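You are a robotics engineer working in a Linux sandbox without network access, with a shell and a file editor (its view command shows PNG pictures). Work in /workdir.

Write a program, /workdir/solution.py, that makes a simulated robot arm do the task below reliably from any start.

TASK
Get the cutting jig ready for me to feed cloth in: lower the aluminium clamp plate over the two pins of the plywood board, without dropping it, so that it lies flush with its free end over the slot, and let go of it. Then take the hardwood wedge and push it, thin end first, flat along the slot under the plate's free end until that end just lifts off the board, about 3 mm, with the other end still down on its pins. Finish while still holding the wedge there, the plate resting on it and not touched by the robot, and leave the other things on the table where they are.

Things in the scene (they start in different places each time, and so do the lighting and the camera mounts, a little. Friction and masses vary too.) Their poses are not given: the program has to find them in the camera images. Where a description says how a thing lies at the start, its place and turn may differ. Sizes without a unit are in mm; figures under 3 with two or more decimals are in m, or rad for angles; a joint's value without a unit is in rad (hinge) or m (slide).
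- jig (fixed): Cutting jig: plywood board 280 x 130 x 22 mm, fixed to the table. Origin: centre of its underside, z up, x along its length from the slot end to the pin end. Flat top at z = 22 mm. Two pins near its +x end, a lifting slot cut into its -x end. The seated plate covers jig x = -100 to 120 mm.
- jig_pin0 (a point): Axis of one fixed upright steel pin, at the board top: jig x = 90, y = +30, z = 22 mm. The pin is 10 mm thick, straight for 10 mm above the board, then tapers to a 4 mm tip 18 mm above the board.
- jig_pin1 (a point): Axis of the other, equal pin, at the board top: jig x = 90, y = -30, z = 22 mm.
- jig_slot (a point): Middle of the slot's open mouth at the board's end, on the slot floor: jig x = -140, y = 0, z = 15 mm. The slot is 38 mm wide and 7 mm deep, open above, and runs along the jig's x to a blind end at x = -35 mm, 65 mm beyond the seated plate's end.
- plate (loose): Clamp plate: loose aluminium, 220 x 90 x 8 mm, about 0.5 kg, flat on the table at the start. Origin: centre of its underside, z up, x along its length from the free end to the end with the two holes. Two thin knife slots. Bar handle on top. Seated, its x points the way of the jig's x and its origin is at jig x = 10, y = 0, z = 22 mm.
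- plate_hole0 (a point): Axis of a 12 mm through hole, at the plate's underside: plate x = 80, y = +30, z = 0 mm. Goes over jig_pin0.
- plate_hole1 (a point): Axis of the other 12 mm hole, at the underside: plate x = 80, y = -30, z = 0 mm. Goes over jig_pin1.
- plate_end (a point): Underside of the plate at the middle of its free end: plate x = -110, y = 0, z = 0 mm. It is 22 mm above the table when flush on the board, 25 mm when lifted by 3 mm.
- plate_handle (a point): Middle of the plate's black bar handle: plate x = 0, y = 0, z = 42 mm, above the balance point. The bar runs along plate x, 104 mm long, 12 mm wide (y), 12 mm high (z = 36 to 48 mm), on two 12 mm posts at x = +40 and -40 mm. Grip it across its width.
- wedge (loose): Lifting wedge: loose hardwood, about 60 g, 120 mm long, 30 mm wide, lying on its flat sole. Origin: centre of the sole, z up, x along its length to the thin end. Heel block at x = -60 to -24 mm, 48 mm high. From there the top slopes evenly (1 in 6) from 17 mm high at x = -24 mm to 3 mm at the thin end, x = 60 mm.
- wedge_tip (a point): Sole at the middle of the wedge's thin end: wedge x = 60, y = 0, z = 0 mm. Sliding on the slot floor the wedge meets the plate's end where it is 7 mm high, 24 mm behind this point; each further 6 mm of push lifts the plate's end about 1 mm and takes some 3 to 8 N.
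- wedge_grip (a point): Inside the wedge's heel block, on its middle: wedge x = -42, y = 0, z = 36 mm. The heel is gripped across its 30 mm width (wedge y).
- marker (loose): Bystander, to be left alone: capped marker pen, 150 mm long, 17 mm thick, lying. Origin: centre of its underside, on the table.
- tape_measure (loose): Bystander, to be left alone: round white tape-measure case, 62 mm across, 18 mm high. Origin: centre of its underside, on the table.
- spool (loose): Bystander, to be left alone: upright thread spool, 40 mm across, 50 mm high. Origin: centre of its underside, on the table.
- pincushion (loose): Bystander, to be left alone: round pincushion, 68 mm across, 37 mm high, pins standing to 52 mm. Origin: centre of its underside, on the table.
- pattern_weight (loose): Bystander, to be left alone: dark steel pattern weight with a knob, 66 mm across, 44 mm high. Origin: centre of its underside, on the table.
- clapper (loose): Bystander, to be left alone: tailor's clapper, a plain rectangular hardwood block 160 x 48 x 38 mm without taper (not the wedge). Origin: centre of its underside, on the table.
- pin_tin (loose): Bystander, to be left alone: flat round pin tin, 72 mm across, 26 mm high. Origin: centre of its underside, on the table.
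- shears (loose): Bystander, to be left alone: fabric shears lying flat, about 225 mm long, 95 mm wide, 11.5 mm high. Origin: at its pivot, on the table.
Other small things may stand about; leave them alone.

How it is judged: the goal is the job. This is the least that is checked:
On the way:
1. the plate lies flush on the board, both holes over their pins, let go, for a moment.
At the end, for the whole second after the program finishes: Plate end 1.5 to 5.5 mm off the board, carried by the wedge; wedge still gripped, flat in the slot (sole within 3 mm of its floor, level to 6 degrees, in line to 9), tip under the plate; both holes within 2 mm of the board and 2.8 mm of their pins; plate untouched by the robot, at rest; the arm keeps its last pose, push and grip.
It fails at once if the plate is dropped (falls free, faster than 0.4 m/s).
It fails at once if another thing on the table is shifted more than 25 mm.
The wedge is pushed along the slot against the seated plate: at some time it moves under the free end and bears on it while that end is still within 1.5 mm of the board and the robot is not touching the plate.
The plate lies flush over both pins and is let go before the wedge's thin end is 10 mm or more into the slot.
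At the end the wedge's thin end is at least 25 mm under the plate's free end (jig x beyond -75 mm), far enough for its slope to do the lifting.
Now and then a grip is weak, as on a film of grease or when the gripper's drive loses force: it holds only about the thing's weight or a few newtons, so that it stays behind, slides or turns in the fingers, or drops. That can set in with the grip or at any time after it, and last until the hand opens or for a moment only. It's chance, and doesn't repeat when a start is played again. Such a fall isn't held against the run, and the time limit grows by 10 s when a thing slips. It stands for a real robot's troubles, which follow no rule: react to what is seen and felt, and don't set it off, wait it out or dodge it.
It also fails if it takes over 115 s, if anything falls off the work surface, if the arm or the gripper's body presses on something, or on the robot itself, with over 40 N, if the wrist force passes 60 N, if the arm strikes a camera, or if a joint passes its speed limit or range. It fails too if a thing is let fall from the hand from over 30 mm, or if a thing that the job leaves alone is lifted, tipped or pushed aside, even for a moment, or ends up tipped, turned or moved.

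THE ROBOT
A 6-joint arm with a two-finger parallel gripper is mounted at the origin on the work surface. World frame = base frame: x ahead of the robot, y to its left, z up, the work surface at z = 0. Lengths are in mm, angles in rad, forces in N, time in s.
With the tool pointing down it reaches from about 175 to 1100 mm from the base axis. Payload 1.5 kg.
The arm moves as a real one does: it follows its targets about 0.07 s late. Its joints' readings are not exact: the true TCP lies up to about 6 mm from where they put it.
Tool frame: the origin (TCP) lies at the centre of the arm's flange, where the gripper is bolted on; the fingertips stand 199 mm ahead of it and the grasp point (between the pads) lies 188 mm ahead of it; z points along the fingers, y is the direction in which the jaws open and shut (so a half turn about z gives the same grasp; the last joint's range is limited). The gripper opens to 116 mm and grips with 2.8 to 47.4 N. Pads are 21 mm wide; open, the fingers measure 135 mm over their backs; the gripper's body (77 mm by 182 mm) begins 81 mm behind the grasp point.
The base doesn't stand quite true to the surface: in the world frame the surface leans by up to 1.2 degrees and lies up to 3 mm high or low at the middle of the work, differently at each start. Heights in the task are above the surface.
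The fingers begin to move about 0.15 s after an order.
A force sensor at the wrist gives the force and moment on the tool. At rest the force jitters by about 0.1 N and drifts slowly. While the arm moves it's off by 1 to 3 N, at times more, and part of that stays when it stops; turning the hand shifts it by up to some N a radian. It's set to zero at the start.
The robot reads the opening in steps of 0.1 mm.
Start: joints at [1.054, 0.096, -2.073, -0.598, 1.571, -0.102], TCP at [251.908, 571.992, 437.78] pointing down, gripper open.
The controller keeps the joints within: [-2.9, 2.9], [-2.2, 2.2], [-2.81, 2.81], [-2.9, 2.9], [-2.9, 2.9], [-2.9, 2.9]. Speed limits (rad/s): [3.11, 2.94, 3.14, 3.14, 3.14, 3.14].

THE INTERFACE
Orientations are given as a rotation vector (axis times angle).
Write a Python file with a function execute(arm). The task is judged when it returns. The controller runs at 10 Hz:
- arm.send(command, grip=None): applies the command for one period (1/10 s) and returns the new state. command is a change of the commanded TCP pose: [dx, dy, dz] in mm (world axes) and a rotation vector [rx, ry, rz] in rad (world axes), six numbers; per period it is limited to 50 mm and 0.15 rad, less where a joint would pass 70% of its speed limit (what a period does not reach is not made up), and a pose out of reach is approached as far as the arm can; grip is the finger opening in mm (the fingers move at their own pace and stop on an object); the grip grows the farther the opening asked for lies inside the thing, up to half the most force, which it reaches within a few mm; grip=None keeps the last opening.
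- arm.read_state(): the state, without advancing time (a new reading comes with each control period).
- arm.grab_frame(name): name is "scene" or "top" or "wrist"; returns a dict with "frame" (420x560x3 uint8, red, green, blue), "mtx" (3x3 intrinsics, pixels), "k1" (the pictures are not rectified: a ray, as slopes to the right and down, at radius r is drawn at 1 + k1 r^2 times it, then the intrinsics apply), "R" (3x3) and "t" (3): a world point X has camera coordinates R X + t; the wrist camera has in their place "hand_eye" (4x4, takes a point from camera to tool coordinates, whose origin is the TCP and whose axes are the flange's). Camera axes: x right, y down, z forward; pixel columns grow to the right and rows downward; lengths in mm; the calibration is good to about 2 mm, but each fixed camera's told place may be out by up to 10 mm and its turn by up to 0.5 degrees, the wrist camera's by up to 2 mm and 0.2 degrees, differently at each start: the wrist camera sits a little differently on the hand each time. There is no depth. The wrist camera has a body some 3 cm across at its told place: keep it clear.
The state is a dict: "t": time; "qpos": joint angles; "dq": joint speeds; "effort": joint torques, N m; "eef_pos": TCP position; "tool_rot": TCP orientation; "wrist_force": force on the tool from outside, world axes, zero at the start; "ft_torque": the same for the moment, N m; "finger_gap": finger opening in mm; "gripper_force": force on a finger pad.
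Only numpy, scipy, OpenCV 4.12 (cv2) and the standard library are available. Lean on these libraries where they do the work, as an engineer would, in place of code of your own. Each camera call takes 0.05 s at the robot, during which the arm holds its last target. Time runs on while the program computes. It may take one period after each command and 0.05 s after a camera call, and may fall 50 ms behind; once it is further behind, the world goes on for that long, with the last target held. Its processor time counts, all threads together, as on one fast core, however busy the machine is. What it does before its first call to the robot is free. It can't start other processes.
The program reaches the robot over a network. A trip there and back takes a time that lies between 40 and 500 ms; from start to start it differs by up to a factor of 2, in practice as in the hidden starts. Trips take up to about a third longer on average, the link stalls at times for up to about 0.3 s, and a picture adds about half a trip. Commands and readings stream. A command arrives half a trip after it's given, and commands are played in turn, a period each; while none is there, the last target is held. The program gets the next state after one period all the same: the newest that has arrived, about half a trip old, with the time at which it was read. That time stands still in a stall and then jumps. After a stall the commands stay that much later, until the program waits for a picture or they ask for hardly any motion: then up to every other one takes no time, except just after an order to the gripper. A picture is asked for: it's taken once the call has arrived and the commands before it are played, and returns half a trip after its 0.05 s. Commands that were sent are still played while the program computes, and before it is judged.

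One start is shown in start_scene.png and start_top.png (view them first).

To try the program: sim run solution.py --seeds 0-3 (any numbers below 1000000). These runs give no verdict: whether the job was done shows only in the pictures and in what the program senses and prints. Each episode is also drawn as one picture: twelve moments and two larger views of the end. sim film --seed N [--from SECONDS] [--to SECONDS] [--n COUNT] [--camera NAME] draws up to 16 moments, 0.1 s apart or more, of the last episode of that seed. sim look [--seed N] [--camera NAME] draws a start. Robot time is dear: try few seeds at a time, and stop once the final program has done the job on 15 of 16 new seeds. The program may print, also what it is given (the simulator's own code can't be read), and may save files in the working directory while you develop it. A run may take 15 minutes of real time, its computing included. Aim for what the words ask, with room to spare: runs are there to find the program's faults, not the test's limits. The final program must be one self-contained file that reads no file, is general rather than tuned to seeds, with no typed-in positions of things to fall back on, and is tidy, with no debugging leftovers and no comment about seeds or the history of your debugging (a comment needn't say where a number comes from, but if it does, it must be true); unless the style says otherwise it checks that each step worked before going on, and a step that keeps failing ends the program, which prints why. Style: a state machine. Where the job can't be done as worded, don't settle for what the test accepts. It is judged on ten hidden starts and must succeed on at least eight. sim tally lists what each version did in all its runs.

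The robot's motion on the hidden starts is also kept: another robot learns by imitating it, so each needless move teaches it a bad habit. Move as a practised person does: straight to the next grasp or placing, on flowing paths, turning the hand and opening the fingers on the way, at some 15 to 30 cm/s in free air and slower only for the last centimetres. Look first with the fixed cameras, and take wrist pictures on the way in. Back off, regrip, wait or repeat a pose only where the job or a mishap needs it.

View /workdir/start_scene.png

View /workdir/start_top.png

```bash
cd /workdir; ls -la; sim --help; sim run --help; sim look --help; sim film --help; nproc; python3 -V; python3 -c "import scipy,numpy;print(scipy.__version__,numpy.__version__); import matplotlib"
```

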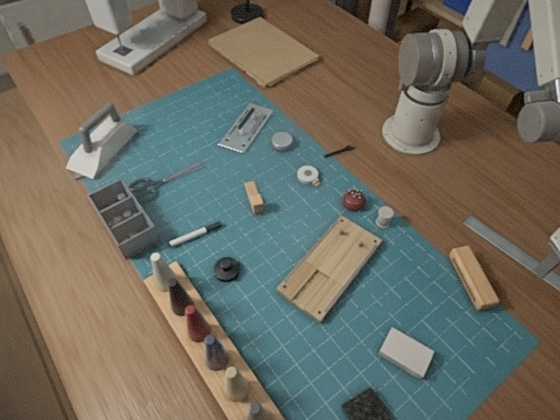

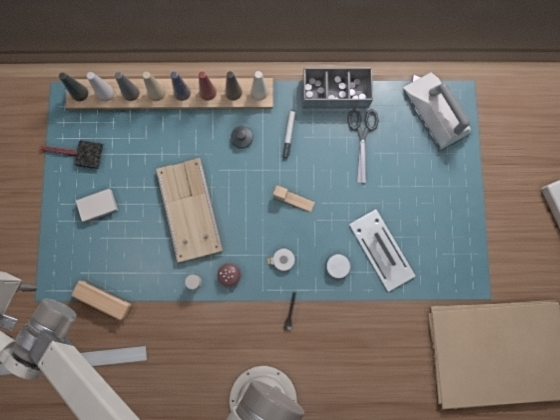

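```text
total 680
drwxr-xr-x  3 agent agent   4096 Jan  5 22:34 .
drwxr-xr-x 23 root  root    4096 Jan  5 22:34 ..
drwxr-xr-x  2 agent agent   4096 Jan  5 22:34 pics
-rw-r--r--  1 agent agent 378787 Jan  1  1970 start_scene.png
-rw-r--r--  1 agent agent 300492 Jan  1  1970 start_top.png
usage: sim [-h] {run,look,film,tally} ...

positional arguments:
  {run,look,film,tally}

options:
  -h, --help            show this help message and exit
usage: sim run [-h] [--seeds SEEDS] [--film] program

positional arguments:
  program

options:
  -h, --help     show this help message and exit
  --seeds SEEDS
  --film
usage: sim look [-h] [--seed SEED] [--camera CAMERA]

options:
  -h, --help       show this help message and exit
  --seed SEED
  --camera CAMERA
usage: sim film [-h] [--seed SEED] [--from START] [--to STOP] [--n N]
                [--camera CAMERA]

options:
  -h, --help       show this help message and exit
  --seed SEED
  --from START
  --to STOP
  --n N
  --camera CAMERA
4
Python 3.13.15
1.16.1 2.3.5
Traceback (most recent call last):
  File "<string>", line 1, in <module>
    import scipy,numpy;print(scipy.__version__,numpy.__version__); import matplotlib
                                                                   ^^^^^^^^^^^^^^^^^
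ModuleNotFoundError: No module named 'matplotlib'
```

```bash
cd /workdir; for s in 1 2 3 4 5 6; do sim look --seed $s --camera top; done; sim look --seed 1 --camera wrist; sim look --seed 1; ls pics; sim tally
```

```text
picture: /workdir/pics/look_1.png
picture: /workdir/pics/look_2.png
picture: /workdir/pics/look_3.png
picture: /workdir/pics/look_4.png
picture: /workdir/pics/look_5.png
picture: /workdir/pics/look_6.png
picture: /workdir/pics/look_7.png
picture: /workdir/pics/look_8.png
look_1.png
look_2.png
look_3.png
look_4.png
look_5.png
look_6.png
look_7.png
look_8.png
no runs yet
```

```bash
cd /workdir; mkdir -p data; cat > cap.py <<'E'
import pickle, time, numpy as np, os
def execute(arm):
    s=arm.read_state()
    d={'state':s}
    for n in ('top','scene','wrist'):
        d[n]=arm.grab_frame(n); print(n, arm.read_state()['t'])
    k=int(d['top']['frame'].astype(int).sum())
    pickle.dump(d,open(f'/workdir/data/cap_{k}.pkl','wb'))
    print('KEY',k)
    np.set_printoptions(precision=4,suppress=True)
    if len(os.listdir('/workdir/data'))<2:
        print(s)
        for n in ('top','scene','wrist'): print({a:b for a,b in d[n].items() if a!='frame'})
E
time sim run cap.py --seeds 0; ls data pics
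python3 -c "
import cv2,numpy as np
I=[cv2.imread(f'pics/look_{i}.png') for i in range(1,9)]
print([i.shape for i in I])
cv2.imwrite('m.png',np.vstack([np.hstack(I[0:3]),np.hstack(I[3:6])]))"
```

View /workdir/m.png

View /workdir/pics/look_7.png

```text
seed 0: ran (2.34 s)
  peaks (forces smoothed over 0.04 s; joint_speed as a share of its limit): {'wrist_N': 0.02, 'joint_speed': 0.0}
  printed:
    top 0.2417
    scene 0.6083
    wrist 0.9333
    KEY 92908748
    {'t': 0.0, 'qpos': array([ 1.0535,  0.096 , -2.0738, -0.5975,  1.5708, -0.1025]), 'dq': array([ 0.0019, -0.0012, -0.0041, -0.0014, -0.0034, -0.0002]), 'effort': array([ -0.0452, -29.0921,  20.5992,  -2.3645,  -0.0102,   0.0067]), 'eef_pos': array([251.8348, 571.8496, 436.9984]), 'tool_rot': array([ 2.6307,  1.7161, -0.0022]), 'wrist_force': array([0., 0., 0.]), 'ft_torque': array([-0.    , -0.0005,  0.0003]), 'gripper_force': 0.0, 'finger_gap': 115.965}
    {'mtx': array([[480.1477,   0.    , 271.8818],
           [  0.    , 480.1477, 208.2317],
           [  0.    ,   0.    ,   1.    ]]), 'k1': -0.020430761484413616, 'R': array([[-0.0101, -0.9999, -0.0102],
           [-0.9848,  0.0118, -0.1732],
           [ 0.1733,  0.0083, -0.9848]]), 't': array([ -14.447 ,  535.1025, 1295.0142])}
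    {'mtx': array([[423.0858,   0.    , 284.2392],
           [  0.    , 423.0858, 202.5576],
           [  0.    ,   0.    ,   1.    ]]), 'k1': -0.0017629958780951448, 'R': array([[-0.8045,  0.5937,  0.0177],
           [ 0.4694,  0.6539, -0.5933],
           [-0.3638, -0.469 , -0.8048]]), 't': array([ 412.7823, -207.1708, 1415.0405])}
    {'mtx': array([[374.5637,   0.    , 281.547 ],
           [  0.    , 374.5637, 207.2774],
           [  0.    ,   0.    ,   1.    ]]), 'k1': -0.02650711173548558, 'hand_eye': array([[-0.0001, -0.9752, -0.2213, 65.0772],
           [ 1.    , -0.0002,  0.0003, 15.1448],
           [-0.0004, -0.2213,  0.9752, 21.5249],
           [ 0.    ,  0.    ,  0.    ,  1.    ]])}
1 run
data:
cap_92908748.pkl

pics:
look_1.png
look_2.png
look_3.png
look_4.png
look_5.png
look_6.png
look_7.png
look_8.png
[(420, 560, 3), (420, 560, 3), (420, 560, 3), (420, 560, 3), (420, 560, 3), (420, 560, 3), (420, 560, 3), (420, 560, 3)]

real	0m3.791s
user	0m0.016s
sys	0m0.011s
```

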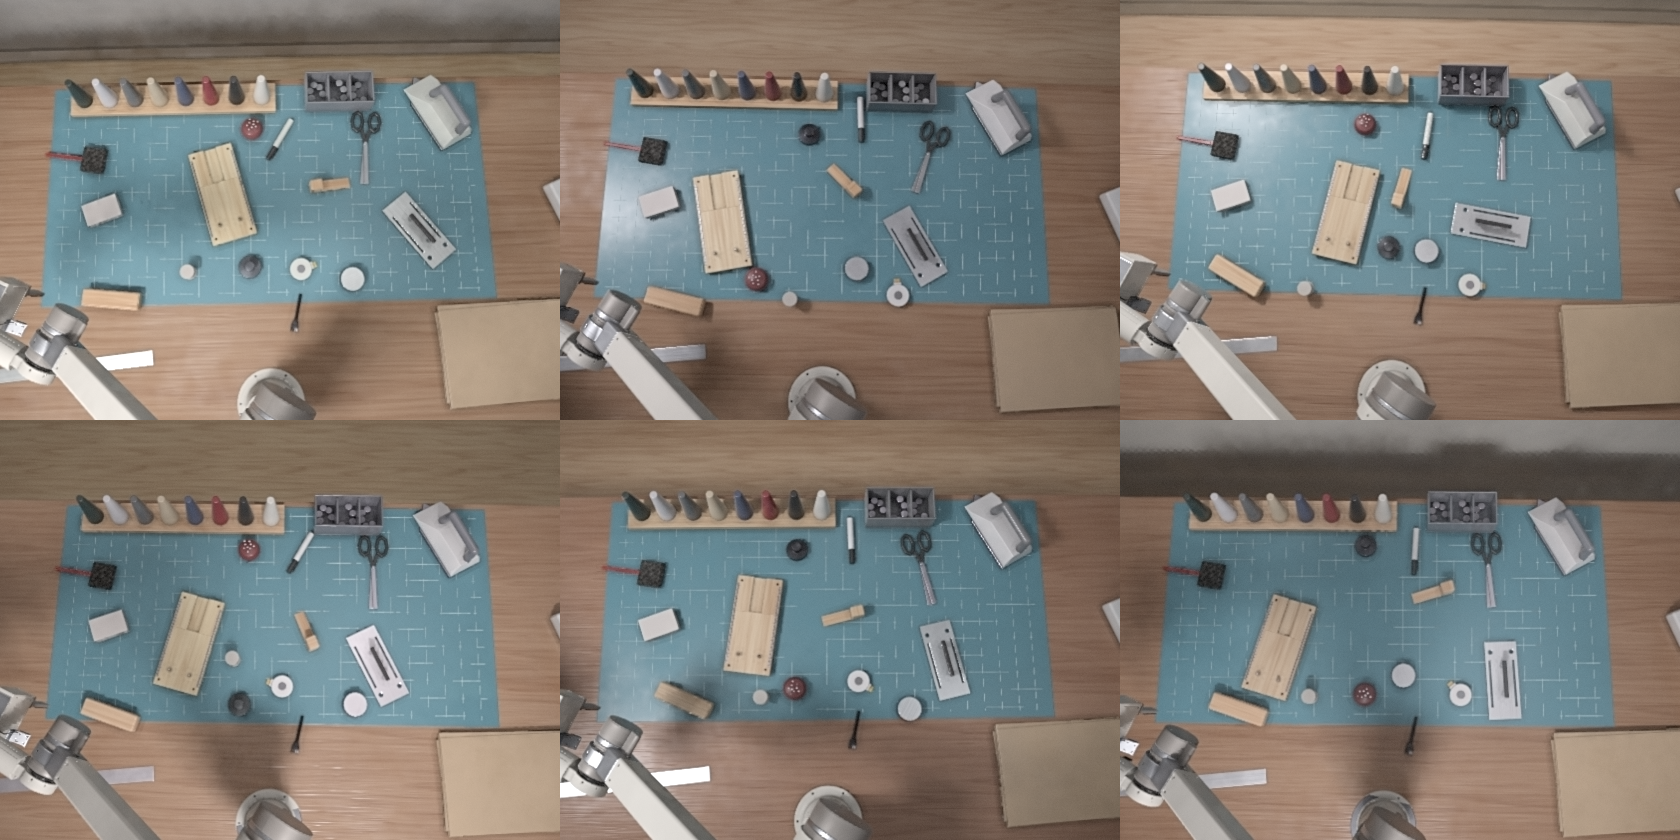

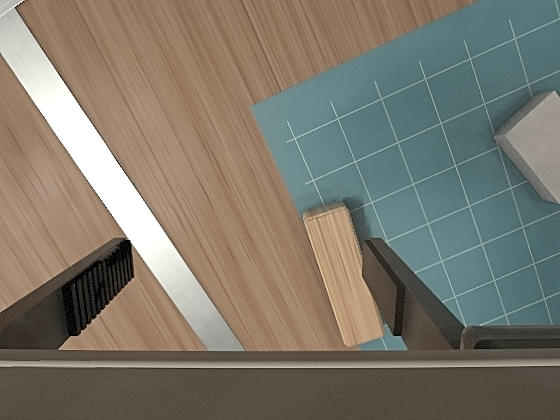

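```bash
cd /workdir; mv data/cap_92908748.pkl data/s0.pkl; touch data/x; sim run cap.py --seeds 1-23 > cap.log; python3 - <<'E'
import re,os,pickle,cv2,numpy as np
t=open('cap.log').read()
for s,k in zip(re.findall(r'seed (\d+):',t),re.findall(r'KEY (\d+)',t)): os.rename(f'data/cap_{k}.pkl',f'data/s{s}.pkl')
print(re.findall(r'wrist (\S+)',t))
D=[pickle.load(open(f'data/s{i}.pkl','rb')) for i in range(24)]
I=[d['top']['frame'][50:340,40:500,::-1] for d in D[7:23]]
cv2.imwrite('m.png',np.vstack([np.hstack(I[i:i+4]) for i in range(0,16,4)]))
I=[cv2.resize(D[i][c]['frame'][90:330,140:440,::-1],None,fx=3,fy=3,interpolation=cv2.INTER_CUBIC) for i in (0,2) for c in('top','scene')]
cv2.imwrite('m2.png',np.vstack([np.hstack(I[i:i+2]) for i in range(0,4,2)]))
E
```

View /workdir/m.png

View /workdir/m2.png

```text
['1.05', '1.35', '1.2417', '1.275', '1.6083', '1.5', '0.8583', '1.45', '1.4667', '1.4083', '1.2667', '0.85', '1.4167', '1.5417', '0.925', '1.6417', '1.1', '0.925', '1.0417', '1.4083', '0.9583', '1.3583', '1.2583']
```

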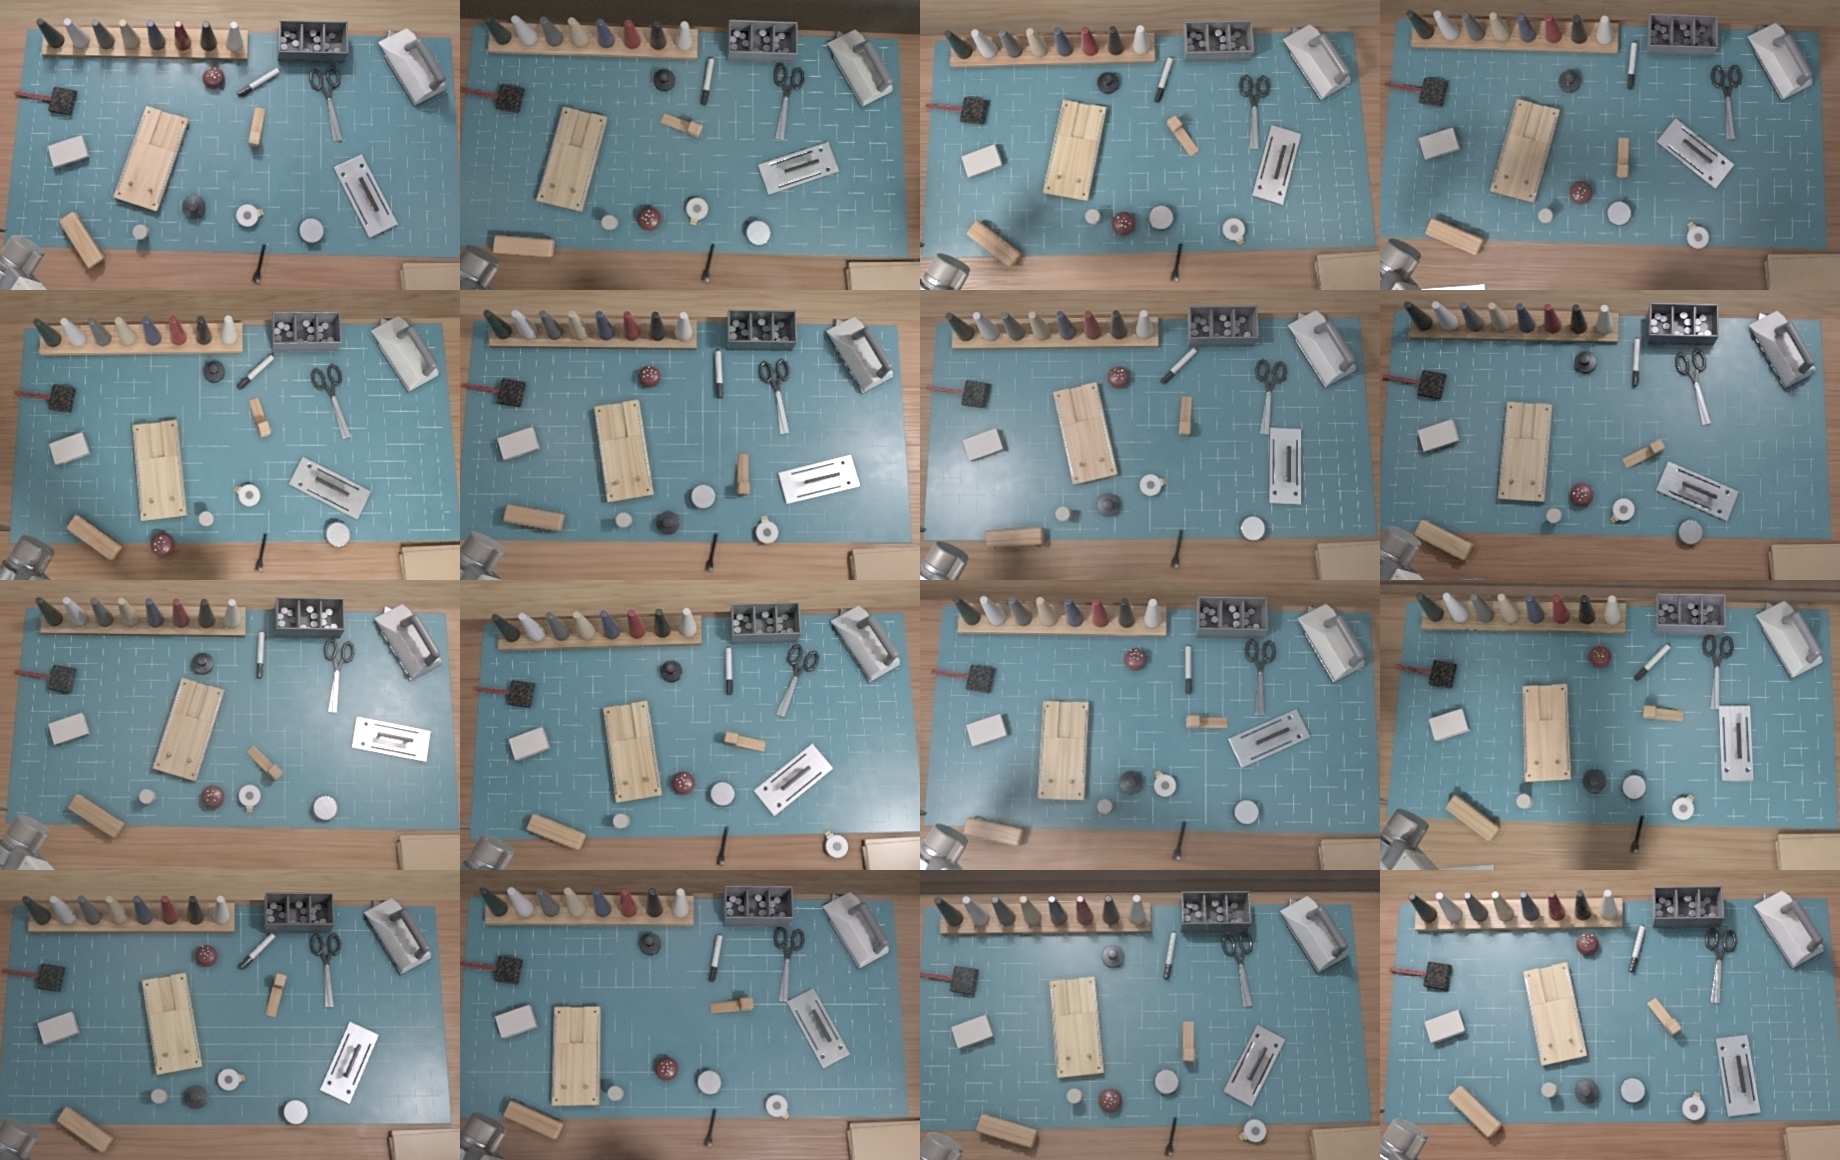

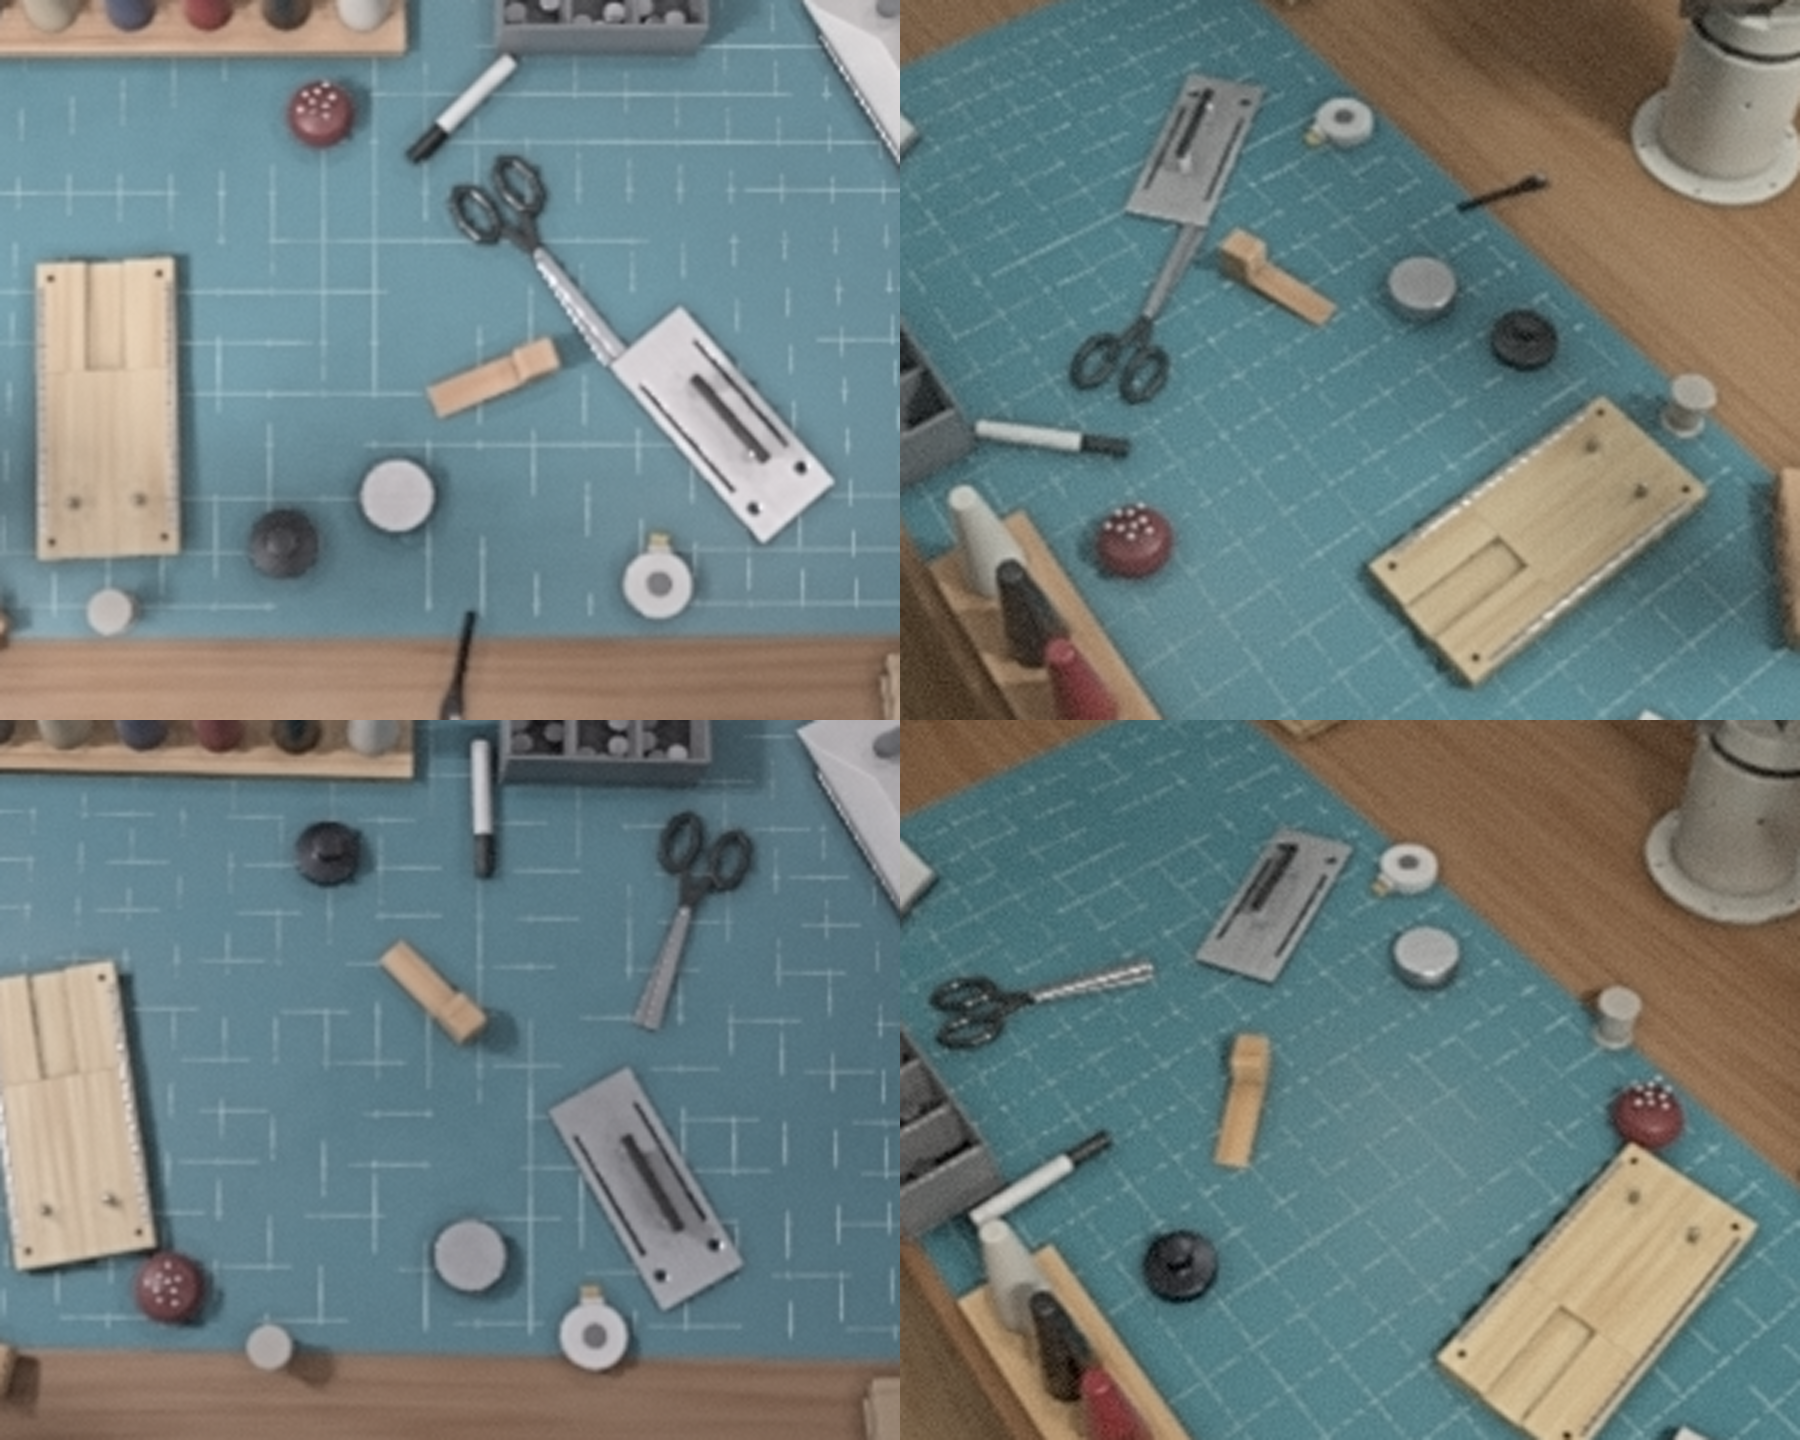

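```bash
cd /workdir; cat > v0.py <<'E'
import cv2, numpy as np
from scipy.spatial.transform import Rotation as Rot
cv2.setNumThreads(1)
def frame(p=(0,0,0),R=np.eye(3)):
    T=np.eye(4);T[:3,:3]=R;T[:3,3]=p;return T
class View:
    def __init__(s,shot):
        s.K=np.array(shot['mtx']); s.T=frame(shot['t'],shot['R'])
        s.rgb=cv2.undistort(shot['frame'],s.K,np.array([shot['k1'],0,0,0]))
        s.lab=cv2.cvtColor(s.rgb.astype(np.float32)/255,cv2.COLOR_RGB2Lab)
    def plan(s,img,z,c):
        A=np.array([[c,0,150],[0,c,-650],[0,0,z],[0,0,1.]])
        H=s.K@s.T[:3]@A
        return cv2.warpPerspective(img,H,(int(800/c),int(1300/c)),flags=cv2.INTER_LINEAR|cv2.WARP_INVERSE_MAP)
def search(v,img,L,W,z,c=4,m=14):
    P=v.plan(img,z,c); r=int(np.hypot(L/2+m,W/2+m)/c)+1
    Y,X=np.mgrid[-r:r+1,-r:r+1]*c
    out=[]
    for a in np.radians(np.arange(0,180,5)):
        u=X*np.cos(a)+Y*np.sin(a); w=-X*np.sin(a)+Y*np.cos(a)
        d=np.maximum(abs(u)-L/2,abs(w)-W/2)
        i=d<0;o=(d>0)&(d<m)
        out.append(cv2.filter2D(P,-1,(i/i.sum()-o/o.sum()).astype(np.float32)))
    out=np.array(out);best=out.max(0);res=[]
    for k in range(2):
        _,s,_,(x,y)=cv2.minMaxLoc(best)
        res.append((round(s,2),150+c*x,-650+c*y,5*int(out[:,y,x].argmax())))
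        cv2.circle(best,(x,y),int(L/2/c),0,-1)
    return res
def coarse(v):
    r,g,b=cv2.split(v.rgb.astype(np.float32)+8)
    warm=np.log(r/b); 
    wood=np.clip((warm-0.02)/0.15,0,1)
    grey=np.clip((np.log(r/g)+0.2)/0.12,0,1)*np.clip((0.22-warm)/0.1,0,1)
    return search(v,wood,280,130,20),search(v,grey,220,90,8),search(v,wood,122,32,15)
if __name__=='__main__':
    import pickle,time
    for i in range(24):
        d=pickle.load(open(f'data/s{i}.pkl','rb'));t=time.time();v=View(d['top']);print(i,*coarse(v),round(time.time()-t,2))
E
python3 v0.py
```

```text
0 [(0.92, 494, 254, 0), (0.52, 906, 102, 90)] [(0.69, 470, -330, 40), (0.53, 890, -230, 90)] [(0.87, 946, -394, 90), (0.86, 518, -114, 110)] 0.31
1 [(0.93, 578, 146, 15), (0.57, 938, 182, 0)] [(0.83, 462, -422, 40), (0.57, 814, -490, 30)] [(0.82, 598, -166, 95), (0.63, 842, 542, 90)] 0.23
2 [(0.86, 502, 298, 10), (0.54, 914, 106, 90)] [(0.85, 442, -258, 30), (0.49, 830, -510, 30)] [(0.84, 630, -54, 45), (0.63, 946, -394, 90)] 0.22
3 [(0.88, 506, 134, 170), (0.5, 902, 98, 90)] [(0.83, 478, -282, 80), (0.51, 826, -522, 25)] [(0.85, 946, -402, 90), (0.83, 578, -22, 165)] 0.23
4 [(0.91, 494, 238, 165), (0.55, 930, 326, 0)] [(0.73, 434, -302, 25), (0.55, 814, -510, 25)] [(0.81, 530, -98, 25), (0.66, 846, 522, 90)] 0.23
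5 [(0.89, 542, 206, 170), (0.54, 922, 166, 0)] [(0.85, 434, -334, 10), (0.56, 878, -230, 90)] [(0.82, 354, -650, 0), (0.82, 566, -50, 105)] 0.23
6 [(0.91, 482, 298, 165), (0.54, 926, 166, 0)] [(0.68, 402, -342, 5), (0.57, 946, -166, 0)] [(0.85, 650, -142, 110), (0.74, 946, -394, 90)] 0.23
7 [(0.9, 530, 238, 165), (0.5, 902, 106, 90)] [(0.82, 442, -374, 25), (0.51, 826, -510, 30)] [(0.82, 946, -394, 90), (0.8, 630, -62, 170)] 0.23
8 [(0.89, 530, 314, 170), (0.54, 922, 158, 0)] [(0.84, 518, -342, 110), (0.58, 946, -174, 0)] [(0.82, 634, 2, 75), (0.75, 946, -402, 90)] 0.23
9 [(0.9, 582, 210, 170), (0.53, 906, 106, 90)] [(0.72, 526, -374, 160), (0.56, 894, -226, 90)] [(0.87, 614, -102, 30), (0.79, 946, -390, 90)] 0.22
10 [(0.9, 534, 230, 165), (0.53, 926, 166, 0)] [(0.78, 538, -262, 50), (0.59, 878, -226, 90)] [(0.88, 518, -54, 0), (0.7, 822, -650, 0)] 0.23
11 [(0.9, 466, 214, 5), (0.58, 938, 166, 0)] [(0.8, 414, -278, 60), (0.54, 814, -510, 30)] [(0.85, 622, -78, 20), (0.62, 838, 526, 90)] 0.22
12 [(0.91, 530, 186, 10), (0.52, 938, 170, 0)] [(0.54, 902, -226, 85), (0.48, 562, 446, 105)] [(0.9, 462, -158, 0), (0.83, 946, -390, 90)] 0.22
13 [(0.87, 586, 190, 15), (0.53, 910, 110, 90)] [(0.75, 486, -390, 175), (0.5, 898, -222, 90)] [(0.83, 634, -102, 0), (0.68, 946, -390, 90)] 0.22
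14 [(0.88, 498, 238, 0), (0.55, 926, 178, 0)] [(0.78, 402, -258, 70), (0.44, 546, 486, 110)] [(0.86, 946, -386, 90), (0.83, 502, -102, 120)] 0.22
15 [(0.89, 546, 138, 165), (0.52, 922, 334, 0)] [(0.5, 246, 646, 85), (0.45, 946, -158, 0)] [(0.83, 422, -650, 0), (0.82, 358, -650, 0)] 0.22
16 [(0.91, 510, 170, 10), (0.55, 930, 158, 0)] [(0.66, 418, -294, 125), (0.56, 946, -174, 0)] [(0.85, 530, -158, 75), (0.81, 798, 646, 0)] 0.22
17 [(0.9, 482, 266, 0), (0.54, 934, 178, 0)] [(0.89, 526, -322, 115), (0.54, 810, -494, 30)] [(0.77, 570, -138, 90), (0.65, 758, -650, 0)] 0.22
18 [(0.92, 530, 198, 5), (0.53, 922, 174, 0)] [(0.8, 510, -350, 0), (0.59, 946, -162, 0)] [(0.83, 530, -650, 0), (0.83, 446, -650, 0)] 0.22
19 [(0.91, 566, 162, 10), (0.53, 906, 118, 90)] [(0.56, 246, 646, 90), (0.5, 386, -590, 0)] [(0.85, 650, -138, 165), (0.83, 946, -378, 90)] 0.23
20 [(0.92, 442, 294, 0), (0.54, 926, 322, 0)] [(0.69, 526, -410, 25), (0.56, 946, -174, 0)] [(0.85, 590, -150, 100), (0.81, 378, 646, 0)] 0.22
21 [(0.89, 566, 198, 5), (0.52, 910, 114, 90)] [(0.78, 446, -314, 150), (0.5, 834, -506, 30)] [(0.85, 518, -122, 0), (0.64, 850, -650, 0)] 0.22
22 [(0.88, 578, 162, 10), (0.51, 946, 162, 0)] [(0.79, 398, -354, 5), (0.53, 946, -170, 0)] [(0.79, 562, -150, 40), (0.61, 854, 522, 90)] 0.22
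23 [(0.89, 554, 166, 175), (0.52, 922, 154, 0)] [(0.55, 502, -318, 0), (0.43, 546, 490, 110)] [(0.83, 466, -178, 50), (0.82, 946, -406, 90)] 0.22
```

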